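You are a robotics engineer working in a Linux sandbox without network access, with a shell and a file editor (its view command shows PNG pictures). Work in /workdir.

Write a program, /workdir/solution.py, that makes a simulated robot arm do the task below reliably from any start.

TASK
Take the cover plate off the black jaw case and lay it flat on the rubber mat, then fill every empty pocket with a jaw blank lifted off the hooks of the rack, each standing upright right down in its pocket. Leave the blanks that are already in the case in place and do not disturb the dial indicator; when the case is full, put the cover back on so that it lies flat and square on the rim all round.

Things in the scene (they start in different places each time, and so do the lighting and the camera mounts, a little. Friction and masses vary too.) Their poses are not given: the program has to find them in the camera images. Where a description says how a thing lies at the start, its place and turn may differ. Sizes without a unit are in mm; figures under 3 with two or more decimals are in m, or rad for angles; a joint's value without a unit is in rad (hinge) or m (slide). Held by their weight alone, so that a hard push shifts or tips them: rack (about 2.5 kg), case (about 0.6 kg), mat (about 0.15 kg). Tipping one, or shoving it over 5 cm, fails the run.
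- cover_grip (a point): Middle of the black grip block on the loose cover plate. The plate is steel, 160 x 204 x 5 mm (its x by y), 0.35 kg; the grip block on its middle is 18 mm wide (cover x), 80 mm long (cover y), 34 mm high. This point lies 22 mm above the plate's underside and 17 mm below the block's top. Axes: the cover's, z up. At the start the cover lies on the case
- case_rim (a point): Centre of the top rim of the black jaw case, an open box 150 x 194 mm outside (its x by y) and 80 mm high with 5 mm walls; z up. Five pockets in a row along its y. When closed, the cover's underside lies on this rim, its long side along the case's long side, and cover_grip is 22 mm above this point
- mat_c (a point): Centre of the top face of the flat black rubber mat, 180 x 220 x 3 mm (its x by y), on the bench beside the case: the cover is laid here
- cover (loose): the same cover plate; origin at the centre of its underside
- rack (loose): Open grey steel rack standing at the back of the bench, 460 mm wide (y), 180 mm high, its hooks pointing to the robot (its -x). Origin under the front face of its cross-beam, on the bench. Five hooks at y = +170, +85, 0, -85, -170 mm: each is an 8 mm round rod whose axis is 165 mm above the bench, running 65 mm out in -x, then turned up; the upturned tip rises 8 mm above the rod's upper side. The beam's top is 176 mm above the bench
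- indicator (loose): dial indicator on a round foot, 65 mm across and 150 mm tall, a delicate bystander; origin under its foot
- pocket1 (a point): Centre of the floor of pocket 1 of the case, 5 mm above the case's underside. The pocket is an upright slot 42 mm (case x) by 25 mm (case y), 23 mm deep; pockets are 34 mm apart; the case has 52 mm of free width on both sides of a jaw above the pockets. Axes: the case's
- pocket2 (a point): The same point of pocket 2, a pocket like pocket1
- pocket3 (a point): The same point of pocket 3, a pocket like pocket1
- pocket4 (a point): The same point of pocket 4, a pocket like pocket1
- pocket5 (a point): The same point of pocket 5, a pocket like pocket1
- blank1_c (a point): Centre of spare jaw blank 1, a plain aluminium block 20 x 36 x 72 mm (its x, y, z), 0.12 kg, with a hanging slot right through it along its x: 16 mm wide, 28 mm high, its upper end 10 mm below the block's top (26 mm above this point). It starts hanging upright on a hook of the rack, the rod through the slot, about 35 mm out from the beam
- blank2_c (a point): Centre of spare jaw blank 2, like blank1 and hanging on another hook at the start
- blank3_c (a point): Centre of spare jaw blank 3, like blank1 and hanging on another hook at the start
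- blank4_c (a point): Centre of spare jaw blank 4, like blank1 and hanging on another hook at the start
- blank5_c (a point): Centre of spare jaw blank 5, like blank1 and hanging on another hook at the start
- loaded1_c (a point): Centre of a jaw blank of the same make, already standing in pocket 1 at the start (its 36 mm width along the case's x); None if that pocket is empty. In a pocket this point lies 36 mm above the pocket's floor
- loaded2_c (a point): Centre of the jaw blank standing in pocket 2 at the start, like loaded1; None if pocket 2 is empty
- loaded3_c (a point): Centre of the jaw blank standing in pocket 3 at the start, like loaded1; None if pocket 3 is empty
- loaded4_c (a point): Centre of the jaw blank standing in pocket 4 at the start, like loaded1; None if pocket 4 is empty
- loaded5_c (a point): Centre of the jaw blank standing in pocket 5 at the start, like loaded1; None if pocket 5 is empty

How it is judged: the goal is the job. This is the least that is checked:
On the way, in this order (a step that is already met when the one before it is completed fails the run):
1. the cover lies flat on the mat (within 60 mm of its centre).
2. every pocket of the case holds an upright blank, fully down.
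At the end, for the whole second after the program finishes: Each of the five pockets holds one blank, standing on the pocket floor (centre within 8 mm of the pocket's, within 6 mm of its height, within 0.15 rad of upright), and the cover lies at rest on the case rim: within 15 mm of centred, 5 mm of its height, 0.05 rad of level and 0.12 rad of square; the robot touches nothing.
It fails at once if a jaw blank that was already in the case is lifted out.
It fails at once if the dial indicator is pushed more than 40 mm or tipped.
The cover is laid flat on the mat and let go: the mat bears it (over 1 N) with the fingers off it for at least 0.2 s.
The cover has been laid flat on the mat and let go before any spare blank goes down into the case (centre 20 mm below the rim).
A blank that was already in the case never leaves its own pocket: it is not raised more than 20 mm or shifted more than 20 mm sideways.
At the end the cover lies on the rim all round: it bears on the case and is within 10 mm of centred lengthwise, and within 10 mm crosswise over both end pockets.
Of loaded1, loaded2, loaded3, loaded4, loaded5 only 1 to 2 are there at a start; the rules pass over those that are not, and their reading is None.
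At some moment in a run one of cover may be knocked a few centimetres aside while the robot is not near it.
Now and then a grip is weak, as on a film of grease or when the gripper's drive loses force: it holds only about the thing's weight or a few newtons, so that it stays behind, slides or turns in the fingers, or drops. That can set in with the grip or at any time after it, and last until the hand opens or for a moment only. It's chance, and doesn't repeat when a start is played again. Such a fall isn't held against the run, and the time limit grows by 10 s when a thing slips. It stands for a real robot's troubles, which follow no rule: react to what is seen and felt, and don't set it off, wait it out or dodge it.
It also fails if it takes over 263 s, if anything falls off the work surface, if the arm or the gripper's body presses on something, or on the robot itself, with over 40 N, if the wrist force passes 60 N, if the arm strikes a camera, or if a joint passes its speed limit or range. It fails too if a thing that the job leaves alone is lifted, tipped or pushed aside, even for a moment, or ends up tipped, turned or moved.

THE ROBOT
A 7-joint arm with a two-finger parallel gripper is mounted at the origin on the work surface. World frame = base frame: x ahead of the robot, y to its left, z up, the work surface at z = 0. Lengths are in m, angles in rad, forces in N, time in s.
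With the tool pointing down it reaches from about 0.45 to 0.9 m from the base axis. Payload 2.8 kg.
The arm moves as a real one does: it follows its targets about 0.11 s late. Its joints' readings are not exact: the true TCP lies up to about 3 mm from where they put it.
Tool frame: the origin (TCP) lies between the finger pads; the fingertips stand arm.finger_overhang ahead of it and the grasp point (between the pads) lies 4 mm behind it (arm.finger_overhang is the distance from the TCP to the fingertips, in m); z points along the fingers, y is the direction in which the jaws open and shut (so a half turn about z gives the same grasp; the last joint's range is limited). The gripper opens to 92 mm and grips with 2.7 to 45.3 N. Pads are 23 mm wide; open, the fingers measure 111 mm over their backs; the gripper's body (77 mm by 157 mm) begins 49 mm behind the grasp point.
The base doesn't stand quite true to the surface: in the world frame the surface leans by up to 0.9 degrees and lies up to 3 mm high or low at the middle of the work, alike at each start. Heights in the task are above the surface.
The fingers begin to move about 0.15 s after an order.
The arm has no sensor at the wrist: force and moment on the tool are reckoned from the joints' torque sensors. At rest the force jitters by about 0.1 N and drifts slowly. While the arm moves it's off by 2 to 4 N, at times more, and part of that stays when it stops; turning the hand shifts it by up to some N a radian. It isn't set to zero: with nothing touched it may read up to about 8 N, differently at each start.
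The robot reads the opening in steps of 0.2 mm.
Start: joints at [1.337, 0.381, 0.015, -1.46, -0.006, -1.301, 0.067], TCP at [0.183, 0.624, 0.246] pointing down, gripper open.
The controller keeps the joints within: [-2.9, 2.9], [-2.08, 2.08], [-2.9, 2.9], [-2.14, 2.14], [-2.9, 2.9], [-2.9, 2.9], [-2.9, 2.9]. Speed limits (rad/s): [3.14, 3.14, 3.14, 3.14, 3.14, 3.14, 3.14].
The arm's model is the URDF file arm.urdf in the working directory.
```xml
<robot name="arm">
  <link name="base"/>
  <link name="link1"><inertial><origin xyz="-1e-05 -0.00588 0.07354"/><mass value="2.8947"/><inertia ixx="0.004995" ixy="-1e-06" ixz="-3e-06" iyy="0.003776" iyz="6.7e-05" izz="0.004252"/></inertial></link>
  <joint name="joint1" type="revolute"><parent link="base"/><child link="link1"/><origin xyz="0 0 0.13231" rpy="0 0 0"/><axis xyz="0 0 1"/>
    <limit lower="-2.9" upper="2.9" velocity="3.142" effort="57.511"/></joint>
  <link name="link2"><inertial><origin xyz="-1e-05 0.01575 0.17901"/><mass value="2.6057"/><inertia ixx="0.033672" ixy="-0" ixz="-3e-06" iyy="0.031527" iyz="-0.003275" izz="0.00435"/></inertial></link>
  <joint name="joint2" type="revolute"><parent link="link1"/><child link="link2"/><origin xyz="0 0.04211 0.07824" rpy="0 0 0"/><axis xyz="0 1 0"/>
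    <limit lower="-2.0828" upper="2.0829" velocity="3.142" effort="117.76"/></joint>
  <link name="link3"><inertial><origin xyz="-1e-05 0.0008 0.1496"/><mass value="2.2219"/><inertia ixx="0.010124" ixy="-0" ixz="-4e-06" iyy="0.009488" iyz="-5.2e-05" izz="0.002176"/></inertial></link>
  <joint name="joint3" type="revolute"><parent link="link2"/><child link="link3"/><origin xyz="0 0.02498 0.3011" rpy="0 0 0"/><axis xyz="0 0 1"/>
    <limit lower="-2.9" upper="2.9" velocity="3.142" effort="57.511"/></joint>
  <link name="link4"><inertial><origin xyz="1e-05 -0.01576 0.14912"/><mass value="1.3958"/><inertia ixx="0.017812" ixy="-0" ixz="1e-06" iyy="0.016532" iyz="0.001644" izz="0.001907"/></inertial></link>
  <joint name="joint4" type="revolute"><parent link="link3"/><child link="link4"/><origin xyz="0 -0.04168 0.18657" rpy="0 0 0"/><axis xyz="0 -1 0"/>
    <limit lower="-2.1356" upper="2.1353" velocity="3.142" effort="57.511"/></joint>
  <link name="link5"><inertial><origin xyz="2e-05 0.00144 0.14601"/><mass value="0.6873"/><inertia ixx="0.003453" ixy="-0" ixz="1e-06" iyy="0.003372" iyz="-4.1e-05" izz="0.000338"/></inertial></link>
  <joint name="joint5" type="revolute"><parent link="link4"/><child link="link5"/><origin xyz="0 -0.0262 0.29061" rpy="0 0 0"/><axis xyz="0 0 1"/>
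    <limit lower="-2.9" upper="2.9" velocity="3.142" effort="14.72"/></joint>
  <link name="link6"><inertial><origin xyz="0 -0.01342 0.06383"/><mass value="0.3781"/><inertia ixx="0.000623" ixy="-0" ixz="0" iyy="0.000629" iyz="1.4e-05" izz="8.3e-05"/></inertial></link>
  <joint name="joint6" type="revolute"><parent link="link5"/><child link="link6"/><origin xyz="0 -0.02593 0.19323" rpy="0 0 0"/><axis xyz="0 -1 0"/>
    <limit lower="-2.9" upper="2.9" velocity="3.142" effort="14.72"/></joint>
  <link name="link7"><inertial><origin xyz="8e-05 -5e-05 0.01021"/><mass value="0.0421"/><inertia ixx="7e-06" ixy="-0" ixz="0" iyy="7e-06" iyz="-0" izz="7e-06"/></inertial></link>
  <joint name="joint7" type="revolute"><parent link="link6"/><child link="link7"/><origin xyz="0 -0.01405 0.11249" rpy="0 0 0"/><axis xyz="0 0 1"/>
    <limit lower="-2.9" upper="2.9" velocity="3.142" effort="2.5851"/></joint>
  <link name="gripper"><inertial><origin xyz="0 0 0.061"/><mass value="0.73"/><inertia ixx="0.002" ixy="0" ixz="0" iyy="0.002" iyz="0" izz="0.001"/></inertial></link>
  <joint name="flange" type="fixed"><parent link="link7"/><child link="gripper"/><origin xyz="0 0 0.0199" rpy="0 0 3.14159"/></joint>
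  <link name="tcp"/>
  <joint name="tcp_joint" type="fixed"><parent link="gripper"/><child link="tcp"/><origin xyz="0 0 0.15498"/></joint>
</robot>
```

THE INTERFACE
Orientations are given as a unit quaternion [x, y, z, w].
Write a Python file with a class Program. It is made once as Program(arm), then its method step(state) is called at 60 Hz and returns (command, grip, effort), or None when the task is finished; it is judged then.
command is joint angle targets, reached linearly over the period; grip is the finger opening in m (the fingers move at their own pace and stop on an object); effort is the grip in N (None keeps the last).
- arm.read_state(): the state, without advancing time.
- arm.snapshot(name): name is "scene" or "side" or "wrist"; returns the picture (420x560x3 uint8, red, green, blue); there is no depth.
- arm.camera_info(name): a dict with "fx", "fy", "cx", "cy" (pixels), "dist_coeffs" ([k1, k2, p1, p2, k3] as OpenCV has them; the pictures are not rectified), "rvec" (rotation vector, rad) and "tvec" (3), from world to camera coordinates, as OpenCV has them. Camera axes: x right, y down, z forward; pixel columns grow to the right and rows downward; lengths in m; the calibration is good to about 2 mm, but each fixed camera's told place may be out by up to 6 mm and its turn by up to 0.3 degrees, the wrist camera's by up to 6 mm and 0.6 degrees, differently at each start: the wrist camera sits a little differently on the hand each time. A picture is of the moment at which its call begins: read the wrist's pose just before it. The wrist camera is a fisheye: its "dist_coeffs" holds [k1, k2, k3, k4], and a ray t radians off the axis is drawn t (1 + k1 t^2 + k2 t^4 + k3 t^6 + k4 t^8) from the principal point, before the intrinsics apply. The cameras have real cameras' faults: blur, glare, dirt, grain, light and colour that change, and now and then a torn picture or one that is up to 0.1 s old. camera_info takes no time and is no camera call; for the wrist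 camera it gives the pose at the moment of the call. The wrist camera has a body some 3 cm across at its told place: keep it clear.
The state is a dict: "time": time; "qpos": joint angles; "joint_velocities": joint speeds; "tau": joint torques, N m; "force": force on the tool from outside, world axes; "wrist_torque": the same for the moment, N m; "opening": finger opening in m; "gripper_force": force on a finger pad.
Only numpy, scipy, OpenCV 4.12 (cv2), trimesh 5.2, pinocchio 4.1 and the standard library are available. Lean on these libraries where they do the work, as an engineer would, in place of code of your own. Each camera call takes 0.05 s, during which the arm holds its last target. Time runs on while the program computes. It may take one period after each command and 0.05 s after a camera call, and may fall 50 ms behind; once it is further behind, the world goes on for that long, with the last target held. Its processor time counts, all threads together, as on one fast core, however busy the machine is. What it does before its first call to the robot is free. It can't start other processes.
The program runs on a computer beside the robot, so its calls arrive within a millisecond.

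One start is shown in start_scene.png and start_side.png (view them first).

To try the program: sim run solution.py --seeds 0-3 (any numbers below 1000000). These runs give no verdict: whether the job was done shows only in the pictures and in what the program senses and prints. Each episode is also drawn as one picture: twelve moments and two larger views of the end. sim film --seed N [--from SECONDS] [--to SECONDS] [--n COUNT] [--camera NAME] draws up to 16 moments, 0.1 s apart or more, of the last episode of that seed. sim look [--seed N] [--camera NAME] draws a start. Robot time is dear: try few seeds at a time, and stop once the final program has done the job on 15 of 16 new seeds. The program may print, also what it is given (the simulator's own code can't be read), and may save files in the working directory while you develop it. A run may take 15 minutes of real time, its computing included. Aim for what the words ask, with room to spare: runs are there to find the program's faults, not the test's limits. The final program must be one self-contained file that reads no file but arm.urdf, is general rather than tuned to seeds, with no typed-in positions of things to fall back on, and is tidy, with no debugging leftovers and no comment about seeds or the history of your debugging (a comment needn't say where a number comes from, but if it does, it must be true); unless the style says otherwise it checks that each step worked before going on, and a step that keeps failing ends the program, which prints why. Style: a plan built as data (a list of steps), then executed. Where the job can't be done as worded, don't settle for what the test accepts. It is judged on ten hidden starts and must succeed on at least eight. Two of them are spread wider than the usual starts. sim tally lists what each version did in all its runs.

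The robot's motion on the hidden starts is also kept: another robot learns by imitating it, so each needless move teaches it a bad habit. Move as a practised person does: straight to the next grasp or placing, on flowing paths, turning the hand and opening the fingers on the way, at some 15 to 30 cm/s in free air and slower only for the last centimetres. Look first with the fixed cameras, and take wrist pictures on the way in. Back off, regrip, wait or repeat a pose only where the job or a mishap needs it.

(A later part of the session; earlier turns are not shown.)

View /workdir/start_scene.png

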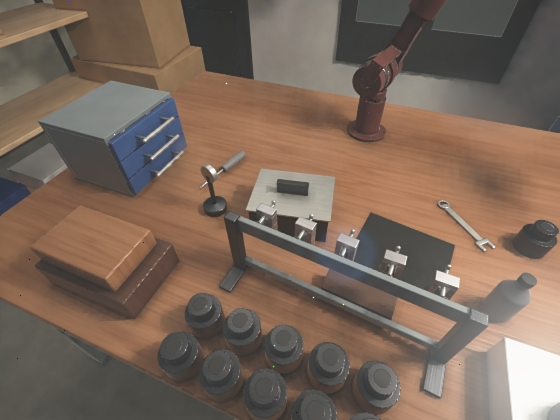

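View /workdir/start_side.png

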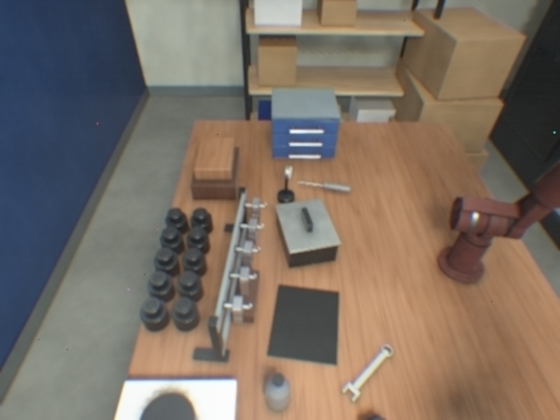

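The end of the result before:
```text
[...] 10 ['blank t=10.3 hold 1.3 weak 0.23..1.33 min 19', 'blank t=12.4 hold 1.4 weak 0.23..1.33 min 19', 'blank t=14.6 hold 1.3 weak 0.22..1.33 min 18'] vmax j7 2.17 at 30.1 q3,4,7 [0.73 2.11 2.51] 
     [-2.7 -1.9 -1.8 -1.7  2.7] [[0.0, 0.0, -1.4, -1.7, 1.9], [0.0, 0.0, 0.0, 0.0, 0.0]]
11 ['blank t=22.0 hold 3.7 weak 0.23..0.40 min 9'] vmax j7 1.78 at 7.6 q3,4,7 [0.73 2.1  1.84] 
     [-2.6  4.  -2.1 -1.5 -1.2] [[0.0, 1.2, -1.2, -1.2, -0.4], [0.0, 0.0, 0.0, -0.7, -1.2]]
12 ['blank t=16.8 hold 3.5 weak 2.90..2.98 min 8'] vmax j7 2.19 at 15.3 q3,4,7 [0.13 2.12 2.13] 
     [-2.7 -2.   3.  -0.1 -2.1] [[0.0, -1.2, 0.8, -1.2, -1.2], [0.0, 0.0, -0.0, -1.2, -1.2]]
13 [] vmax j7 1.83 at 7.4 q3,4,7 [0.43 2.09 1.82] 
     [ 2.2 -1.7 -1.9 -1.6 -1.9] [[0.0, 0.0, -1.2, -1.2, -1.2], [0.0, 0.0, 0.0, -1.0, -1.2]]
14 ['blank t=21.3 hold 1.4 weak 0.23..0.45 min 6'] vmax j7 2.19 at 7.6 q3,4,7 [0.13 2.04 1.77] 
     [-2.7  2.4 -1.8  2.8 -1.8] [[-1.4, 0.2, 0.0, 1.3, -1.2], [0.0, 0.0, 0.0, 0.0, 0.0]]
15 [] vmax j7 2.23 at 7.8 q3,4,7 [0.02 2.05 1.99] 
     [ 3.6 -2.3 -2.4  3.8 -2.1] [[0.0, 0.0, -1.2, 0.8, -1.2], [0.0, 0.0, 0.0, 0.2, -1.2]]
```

```bash
cd /workdir; python3 dev/view.py 14 0 22.5;  python3 dev/view.py 10 9 20 | grep -v -e case -e spare[1-4]; python3 dev/plot.py data/r10.pkl 8 22
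```

View /workdir/pics/v14.png

View /workdir/pics/plot.png

```text
(0.0, 'search', 2.8519630432128906, array([465.7, 138.1,  80. ,   0. ,   0. ,  -8.6]))
(0.0, 'search', 2.377041816711426, array([ 475.5, -128.4,    0. ,    0. ,    0. ,   -2.9]))
(0.0, 'search', 2.789958953857422, array([674.6,  70.3,   0. ,   0. ,  -0. ,   2.9]))
(6.45, 'pockets', 'scene', [-1.38, 1.22, -0.88, 1.48, -0.89])
(6.45, 'pockets', 'side', [-1.31, 1.15, -0.94, 1.27, -0.95])
(9.95, 'pockets', 'scene', [-1.37, 0.18, 0.05, 1.27, -1.23])
(9.95, 'pockets', 'wrist', [0.0, 0.0, 0.0, 0.0, 0.0])
(12.4667, 'pockets', 'scene', [0.0, 0.0, 0.3, 1.53, -0.28])
(12.4667, 'pockets', 'wrist', [0.0, 0.0, 0.0, 0.0, 0.0])
(15.2833, 'pockets', 'scene', [-0.71, 0.13, -0.91, 1.91, -1.06])
(15.2833, 'pockets', 'wrist', [0.0, 0.0, 0.0, 0.0, 0.0])
(18.4, 'pockets', 'scene', [-1.15, 0.76, -0.8, 1.43, 0.0])
(18.4, 'pockets', 'wrist', [0.0, 0.0, 0.0, 0.0, 0.0])
 0 0.00 scene survey [182.4 624.  246.3   0.1   0.   73.7] gf 0
      cover   q=0.62 d [-1.7  2.2 -0.3  0.1  0.3  0. ] local [-85.6 140.6  79.7   0.1   0.3  -8.6]
      mat     q=0.85 d [-1.   0.5 -1.   0.2 -0.  -0.7] local [ -75.5 -127.9   -1.     0.2   -0.    -3.6]
      rack    q=0.54 d [-2.5  1.1  1.6  0.  -0.1 -0.6] local [122.   71.3   1.6   0.   -0.1   2.3]
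      spare0  q=0.47 d [-3.8  0.4  0.  -0.1  0.  -0.1] local [ -38.8 -169.6  143.    -0.1    0.    -0.1]
      spare1  q=0.56 d [ 1.2  0.1 -0.1  0.1  0.1  0.3] local [-33.8 -84.9 142.9   0.1   0.1   0.3]
      spare2  q=0.56 d [ 3.7 -0.1 -0.1 -0.   0.1 -0.3] local [-31.3  -0.1 142.9  -0.    0.1  -0.3]
      spare3  q=0.46 d [-5.9 -0.5  0.2  0.3 -0.1 -1.8] local [-40.9  84.6 143.2   0.3  -0.1  -1.8]
      spare4  q=0.45 d [2.8 0.  0.  0.1 0.1 0.4] local [-32.2 170.1 143.    0.1   0.1   0.4]
 1 0.05 side survey [182.4 624.  246.4   0.1   0.   73.7] gf 0
      cover   q=0.63 d [ 2.3  0.5  2.4 -0.2 -0.1 -0.2] local [-81.7 139.4  82.4  -0.2  -0.1  -8.9]
      mat     q=0.73 d [-1.5 -0.5 -1.1  0.2 -0.1 -0.3] local [ -75.4 -128.2   -1.1    0.2   -0.1   -3.9]
      rack    q=0.32 d [ 1.8  0.3  1.2  0.1  0.  -0.2] local [124.7  71.6   1.2   0.1   0.    2. ]
 2 0.21 wrist survey [182.5 624.  246.4   0.1   0.   73.7] gf 0
      hand    q=0.84 d [-2.3  1.3  0.8  0.2  0.1 -0. ] local [ 183.1  621.4  245.5 -179.7   -0.1   73.7]
 3 2.67 wrist reach_for_cover [459.1 150.3 180.6  -0.3  -0.5  80.8] gf 0
      cover   q=0.59 d [-3.3 -0.5  1.9  0.1 -0.5 -0.2] local [-86.4 140.   81.9   0.1  -0.5  -9.2]
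      hand    q=0.84 d [ 0.2  0.1 -0.2  0.2 -0.1  0.1] local [458.  152.9 181.7 180.   -0.4  80.8]
 4 3.53 wrist grip [465.  138.7 102.1  -0.5  -0.6  80.9] gf 40
      cover   q=0.67 d [ 0.1 -2.3 -0.4 -0.5  0.5  0.1] local [ -3.6   0.1  19.9 179.4  -0.5  89.9]
 5 3.95 wrist hold_is_good [458.7 135.7 110.1   0.5  -0.1  80.7] gf 40
      cover   q=0.69 d [-0.  -0.1 -0.4 -0.1  0.2  0.1] local [ -3.5   0.   20.1 179.5  -0.3  89.9]
      cover   q=0.70 d [ 0.  -0.1 -0.6  0.   0.2  0.1] local [ -3.5   0.   20.3 179.6  -0.3  89.9]
      cover   q=0.71 d [ 0.  -0.1 -0.5 -0.   0.4  0.1] local [ -3.5   0.1  20.2 179.6  -0.5  89.9]
 6 5.38 wrist move_cover [ 476.4 -125.8   91.3   -0.9   -0.9   86.2] gf 40
      cover   q=0.72 d [ 0.1  0.  -0.1 -0.1  0.2  0. ] local [ -3.5   0.1  20.  179.5  -0.4  89.9]
      cover   q=0.72 d [ 0.1  0.  -0.1 -0.2  0.2  0. ] local [ -3.5   0.1  20.  179.4  -0.4  89.9]
      cover   q=0.72 d [ 0.1  0.  -0.1 -0.1  0.3  0. ] local [ -3.5   0.2  20.  179.5  -0.5  89.9]
 7 6.45 wrist move_cover [ 474.7 -125.5   23.1   -0.7   -0.9   86.1] gf 0
      cover   q=0.75 d [ 0.4 -0.2 -0.4 -0.2  0.3 -0.1] local [ -75.6 -128.7    2.6   -0.2    0.3   -3.9]
 8 6.50 scene inspect_case [ 474.6 -125.4   22.9   -0.7   -0.9   86. ] gf 0
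      case    q=0.49 d [ 0.6  0.5 -1.8  0.1 -0.4 -0.1] local [-82.4 140.3  -1.8   0.1  -0.3  -9. ]
 9 6.55 side inspect_case [ 474.6 -125.5   23.    -0.7   -0.9   86. ] gf 0
      case    q=0.31 d [-0.6 -0.7 -1.4  0.2 -0.1 -0.3] local [-83.3 139.6  -1.4   0.2  -0.1  -9.4]
10 8.50 wrist reach_for_blank [623.6  67.9 172.1   0.5  -0.6   1.6] gf 0
      rack    q=0.34 d [ 8.6 -4.9 -0.1 -0.1  0.1 -0. ] local [133.   66.4  -0.   -0.1   0.1   1.9]
      spare2  q=0.27 d [-2.5  1.4 -0.8 -0.2 -0.2  0.4] local [-33.7   1.5 142.1  -0.2  -0.2   0.1]
11 8.75 wrist reach_for_blank [634.5  68.6 162.9   0.5  -0.5   1.7] gf 0
      rack    q=0.43 d [ 5.4 -0.8 -2.3 -0.2  0.4  0. ] local [137.8  65.8  -2.3  -0.2   0.4   1.9]
      spare2  q=0.26 d [ 3.7  1.8 -1.3 -0.2  0.2 -0.1] local [-27.7   1.8 141.7  -0.2   0.2  -0.3]
12 9.00 wrist reach_for_blank [638.5  68.6 159.5   0.5  -0.5   1.7] gf 0
      rack    q=0.39 d [ 3.  -0.  -1.2  0.   0.5 -0. ] local [138.6  66.   -1.2  -0.    0.6   1.9]
      spare2  q=0.29 d [ 2.4  2.5 -1.   0.2  0.7  2.4] local [-29.1   2.6 142.    0.1   0.8   2.2]
13 9.95 scene fill_pocket [639.   68.8 209.2   0.5  -0.6   1.7] gf 0
14 10.00 wrist fill_pocket [638.8  68.7 209.8   0.5  -0.6   1.7] gf 0
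15 11.00 wrist reach_for_blank [626.6 148.3 171.1   0.7  -0.5   0.1] gf 0
      rack    q=0.27 d [-1.2  0.  -0.2  0.  -0.1 -0. ] local [137.2  66.   -0.4  -0.   -0.    1.9]
      spare3  q=0.23 d [ 0.8 -9.4 -1.9  0.6  0.2  0.1] local [-40.4  75.3 141.    0.9   0.1  -1.6]
16 11.25 wrist reach_for_blank [637.6 146.9 162.    0.7  -0.4   0. ] gf 0
      rack    q=0.36 d [ 1.  -0.7 -1.7 -0.1 -0.   0. ] local [139.5  65.3  -1.8  -0.1   0.1   1.9]
      spare3  q=0.26 d [-0.4 -8.2  1.2  0.6  0.1  1.3] local [-41.5  76.5 144.2   0.9   0.   -0.5]
17 11.50 wrist reach_for_blank [641.  147.9 158.6   0.7  -0.3   0.1] gf 0
      rack    q=0.51 d [ 1.8 -0.2 -0.   0.1  0.3 -0. ] local [140.1  65.1  -0.4   0.    0.4   1.9]
      spare3  q=0.27 d [ 1.4 -9.1  0.2  0.9 -0.3 -0.9] local [-39.9  75.6 143.2   1.2  -0.3  -2.6]
18 12.47 scene fill_pocket [641.4 148.3 209.3   0.7  -0.4   0.1] gf 0
19 12.52 wrist fill_pocket [641.2 148.3 209.8   0.7  -0.3   0.1] gf 0
20 13.82 wrist reach_for_blank [641.  -20.9 169.2   0.5  -0.2   2.4] gf 0
      rack    q=0.39 d [-2.1  0.   1.9 -0.1 -0.1  0.1] local [137.9  65.    1.5  -0.1   0.1   2. ]
      spare1  q=0.23 d [ 3.5  3.2  1.3 -0.3  0.4 -0.3] local [-30.5 -81.6 144.2  -0.2   0.4   0.1]
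21 14.07 wrist reach_for_blank [651.7 -20.5 160.1   0.5  -0.2   2.4] gf 0
      rack    q=0.39 d [ 0.6 -0.3 -0.  -0.   0.1 -0.1] local [140.4  64.8  -0.4  -0.1   0.3   1.9]
      spare1  q=0.21 d [-1.5 -6.6 -2.7  0.6 -0.4  0.8] local [-35.4 -91.4 140.2   0.6  -0.4   1.2]
22 14.32 wrist reach_for_blank [655.3 -21.1 156.7   0.5  -0.1   2.3] gf 0
      rack    q=0.42 d [ 1.3  0.4  0.  -0.   0.2 -0. ] local [141.5  65.2  -0.3  -0.1   0.4   1.9]
      spare1  q=0.26 d [ 0.  -9.1 -0.5  1.  -0.1  0.3] local [-33.9 -93.9 142.4   1.1  -0.    0.7]
23 15.28 scene fill_pocket [655.7 -22.1 209.3   0.5  -0.2   2.2] gf 0
24 15.33 wrist fill_pocket [655.5 -22.1 209.8   0.5  -0.2   2.2] gf 0
25 16.93 wrist reach_for_blank [635.4 233.2 170.9   0.4  -0.1   2.3] gf 0
      rack    q=0.36 d [ 2.  -0.1 -1.7  0.   0.1  0. ] local [143.4  65.3  -2.   -0.1   0.3   1.9]
      spare4  q=0.28 d [ 0.4  3.2 -1.8 -0.3  0.1  1.4] local [-32.3 173.2 141.1  -0.2   0.1   1.8]
26 17.18 wrist reach_for_blank [646.9 230.7 161.9   0.4  -0.1   2.1] gf 0
      rack    q=0.43 d [ 6.1  1.  -2.4 -0.1  0.6  0. ] local [147.7  66.5  -2.8  -0.2   0.9   1.9]
      spare4  q=0.29 d [-8.   1.  -1.2 -0.1 -0.1  1.6] local [-40.7 170.9 141.8   0.   -0.    2. ]
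27 17.43 wrist reach_for_blank [649.9 232.5 158.6   0.4  -0.    2.3] gf 0
      rack    q=0.33 d [-2.   0.6 -0.5 -0.1 -0.5  0.2] local [142.9  66.5  -0.9  -0.2  -0.1   2. ]
      spare4  q=0.25 d [ 0.5  2.1  0.3 -0.2 -0.9  2.1] local [-32.3 172.1 143.2  -0.1  -0.8   2.6]
28 18.40 scene fill_pocket [650.1 233.6 209.3   0.4  -0.1   2.4] gf 0
29 18.45 wrist fill_pocket [649.9 233.4 209.8   0.4  -0.1   2.4] gf 0
30 20.35 wrist reach_for_blank [ 642.8 -104.6  169.1    0.1   -0.1    2.2] gf 0
      rack    q=0.39 d [-3.1  0.1  1.8  0.  -0.2  0. ] local [140.   66.4   1.2  -0.2   0.1   2. ]
      spare0  q=0.21 d [-1.1 -0.8 -0.7 -0.3  0.3 -3.5] local [ -39.9 -170.4  142.3   -0.4    0.3   -3.6]
31 20.60 wrist reach_for_blank [ 653.5 -104.3  160.     0.1   -0.1    2.1] gf 0
      rack    q=0.30 d [-1.7 -0.2  1.2 -0.2 -0.  -0. ] local [140.6  66.2   0.5  -0.3   0.2   1.9]
      spare0  q=0.31 d [-3.6  5.  -1.  -0.2  0.6 -1.5] local [ -42.3 -164.7  142.1   -0.3    0.6   -1.5]
32 21.28 wrist grip [ 656.3 -100.2  153.5   -0.     0.3    0.4] gf 41
      spare0  q=0.21 d [-2.7  0.2 -0.7 -0.   0.5  0.1] local [ -3.7  -0.2  11.6 180.   -0.7  -0.1]
      rack    q=0.37 d [ 0.4  0.5 -0.2 -0.  -0.  -0. ] local [141.5  68.7  -1.2  -0.2   0.3   1.7]
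33 21.85 wrist hold_is_good [ 652.4 -100.6  161.9   -0.     0.7    0.4] gf 40
      spare0  q=0.23 d [-0.6  0.1  0.3 -0.  -0.  -0. ] local [ -1.6  -0.1  10.6 180.   -0.1   0. ]
      spare0  q=0.36 d [-2.1 -0.1 18.7 -0.  -0.2  0. ] local [ -3.2   0.1  -7.8 180.    0.1  -0. ]
      spare0  q=0.30 d [ 0.2 -0.1 -1.2  0.2  0.9  0.1] local [  -3.     0.2   -6.6 -179.8   -0.8   -0.1]
(16.9667, 'pockets', 'scene', [0.0, 0.0, -1.45, -1.69, 1.93])
(16.9667, 'pockets', 'wrist', [0.0, 0.0, 0.0, 0.0, 0.0])
10 9.65 wrist reach_for_blank [ 614.2 -180.9  169.7    0.4   -0.1   -4.5] gf 0
      rack    q=0.47 d [-2.1 -6.9  1.3 -0.  -0.1  0.2] local [135.2 -20.4   1.3  -0.   -0.1  -4.6]
      spare0  q=0.55 d [-0.3  0.5 -0.5 -0.3 -0.7  3.7] local [ -40.2 -169.2  142.6   -0.3   -0.7    4.2]
11 10.33 wrist grip [ 631.5 -186.9  153.9    0.    -0.7   -0.4] gf 40
      spare0  q=0.58 d [ 0.6  0.2 -0.6 -0.1  0.1  0. ] local [  0.7  -0.2  10.8 179.9  -0.1  -0. ]
      rack    q=0.55 d [-0.1  0.1 -2.7  0.3 -0.   0.1] local [136.2 -20.2  -2.7   0.3  -0.1  -4.5]
12 10.90 wrist hold_is_good [ 630.5 -186.5  164.6    0.1   -0.6   -0.5] gf 19
      spare0  q=0.69 d [ 0.1 -0.   0.  -0.  -0.   0. ] local [  0.7  -0.1  10.5 180.   -0.   -0. ]
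      spare0  q=0.68 d [ 0.2 -0.   0.2 -0.   0.   0. ] local [  0.8  -0.1  10.4 180.   -0.1  -0. ]
      spare0  q=0.69 d [ 0.1 -0.   0.1 -0.  -0.   0.1] local [  0.8  -0.1  10.5 179.9  -0.   -0.1]
13 11.90 wrist take_blank [ 631.8 -186.5  154.     0.1   -0.7   -0.4] gf 0
      spare0  q=0.60 d [ 0.8 -0.  -0.2 -0.6  0.   0.3] local [ -40.2 -169.9  143.6   -1.1   -0.3    4.5]
14 12.47 wrist grip [ 632.6 -186.1  153.6   -0.5   -0.7   -0.2] gf 40
      spare0  q=0.54 d [-0.1  0.1 -0.4 -0.2 -0.1 -0.1] local [ -0.4  -0.1  10.4 179.8   0.1   0.1]
      rack    q=0.51 d [-0.3 -0.2 -1.   0.3 -0.1  0. ] local [136.9 -19.3  -1.    0.4  -0.2  -4.6]
15 13.03 wrist hold_is_good [ 629.8 -186.2  163.5   -0.5   -0.4   -0.2] gf 19
      spare0  q=0.62 d [ 0.1 -0.   0.  -0.  -0.1  0. ] local [ -0.3  -0.   10.2 179.9   0.1   0. ]
      spare0  q=0.62 d [ 0.3 -0.   0.1 -0.  -0.3 -0. ] local [ -0.1  -0.   10.1 179.9   0.4   0.1]
      spare0  q=0.62 d [ 0.2 -0.   0.1 -0.  -0.1  0. ] local [ -0.2  -0.   10.2 179.9   0.1   0. ]
16 14.03 wrist take_blank [ 632.6 -186.   153.9   -0.5   -0.7   -0.1] gf 0
      spare0  q=0.58 d [ 0.1  0.6  0.  -0.9 -0.1  0.4] local [ -40.1 -169.2  144.    -2.1   -0.4    4.9]
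17 14.60 wrist grip [ 632.1 -186.4  152.2   -1.4   -0.6    0.2] gf 40
      spare0  q=0.56 d [-0.2  0.1 -0.5 -0.5  0.1 -0.1] local [  0.1  -0.1   9.1 179.5  -0.    0.1]
      rack    q=0.49 d [-0.2 -0.3 -0.8  0.3 -0.   0. ] local [136.9 -19.3  -0.9   0.4  -0.1  -4.6]
18 15.17 wrist hold_is_good [ 630.3 -185.8  165.4   -1.3   -0.6    0.2] gf 18
      spare0  q=0.67 d [ 0.3 -0.   0.   0.  -0.1  0. ] local [  0.4  -0.    8.8 179.9   0.1   0.1]
      spare0  q=0.66 d [ 0.5 -0.   0.2  0.  -0.3  0. ] local [  0.6  -0.    8.7 179.9   0.4   0. ]
      spare0  q=0.67 d [ 0.3 -0.   0.   0.  -0.1  0. ] local [  0.4  -0.    8.8 179.9   0.2   0. ]
19 16.17 wrist take_blank [ 632.6 -185.6  154.    -1.4   -0.7    0.3] gf 0
      spare0  q=0.58 d [ 0.2 -0.  -0.  -1.1  0.2  0.3] local [ -39.9 -169.2  144.1   -3.2   -0.1    5.1]
20 16.97 scene fill_pocket [ 632.5 -185.9  209.2   -1.4   -0.8    0.2] gf 0
21 17.02 wrist fill_pocket [ 632.3 -185.9  209.7   -1.4   -0.7    0.2] gf 0
22 17.88 wrist reach_for_blank [ 614.2 -184.3  169.4   -2.4   -0.5    0.5] gf 0
      rack    q=0.34 d [-1.4 -0.6  1.5  0.   0.  -0. ] local [135.5 -19.6   1.4   0.2  -0.1  -4.6]
      spare0  q=0.53 d [ 0.3  0.1  0.  -0.1 -0.  -0.4] local [ -39.7 -169.   144.    -3.1   -0.2    4.8]
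23 18.52 wrist grip [ 632.7 -186.   153.8   -2.5   -0.5    0.2] gf 40
      spare0  q=0.56 d [-0.3  0.1 -0.5 -0.3  0.2 -0. ] local [ -0.2  -0.1  10.6 179.7  -0.1   0. ]
      rack    q=0.46 d [-0.3  0.1 -1.   0.3 -0.1  0.1] local [136.7 -19.4  -1.    0.4  -0.2  -4.6]
24 19.08 wrist hold_is_good [ 631.7 -186.   164.8   -2.5   -0.4    0.1] gf 40
      spare0  q=0.64 d [ 0.1 -0.  -0.  -0.1 -0.   0. ] local [ -0.   -0.   10.4 179.9  -0.1  -0. ]
      spare0  q=0.64 d [ 0.2 -0.   0.1 -0.1 -0.   0. ] local [  0.   -0.   10.3 179.9  -0.1  -0. ]
      spare0  q=0.64 d [ 0.1 -0.1 -0.  -0.1 -0.   0.1] local [ -0.    0.   10.4 179.8  -0.1  -0. ]
```

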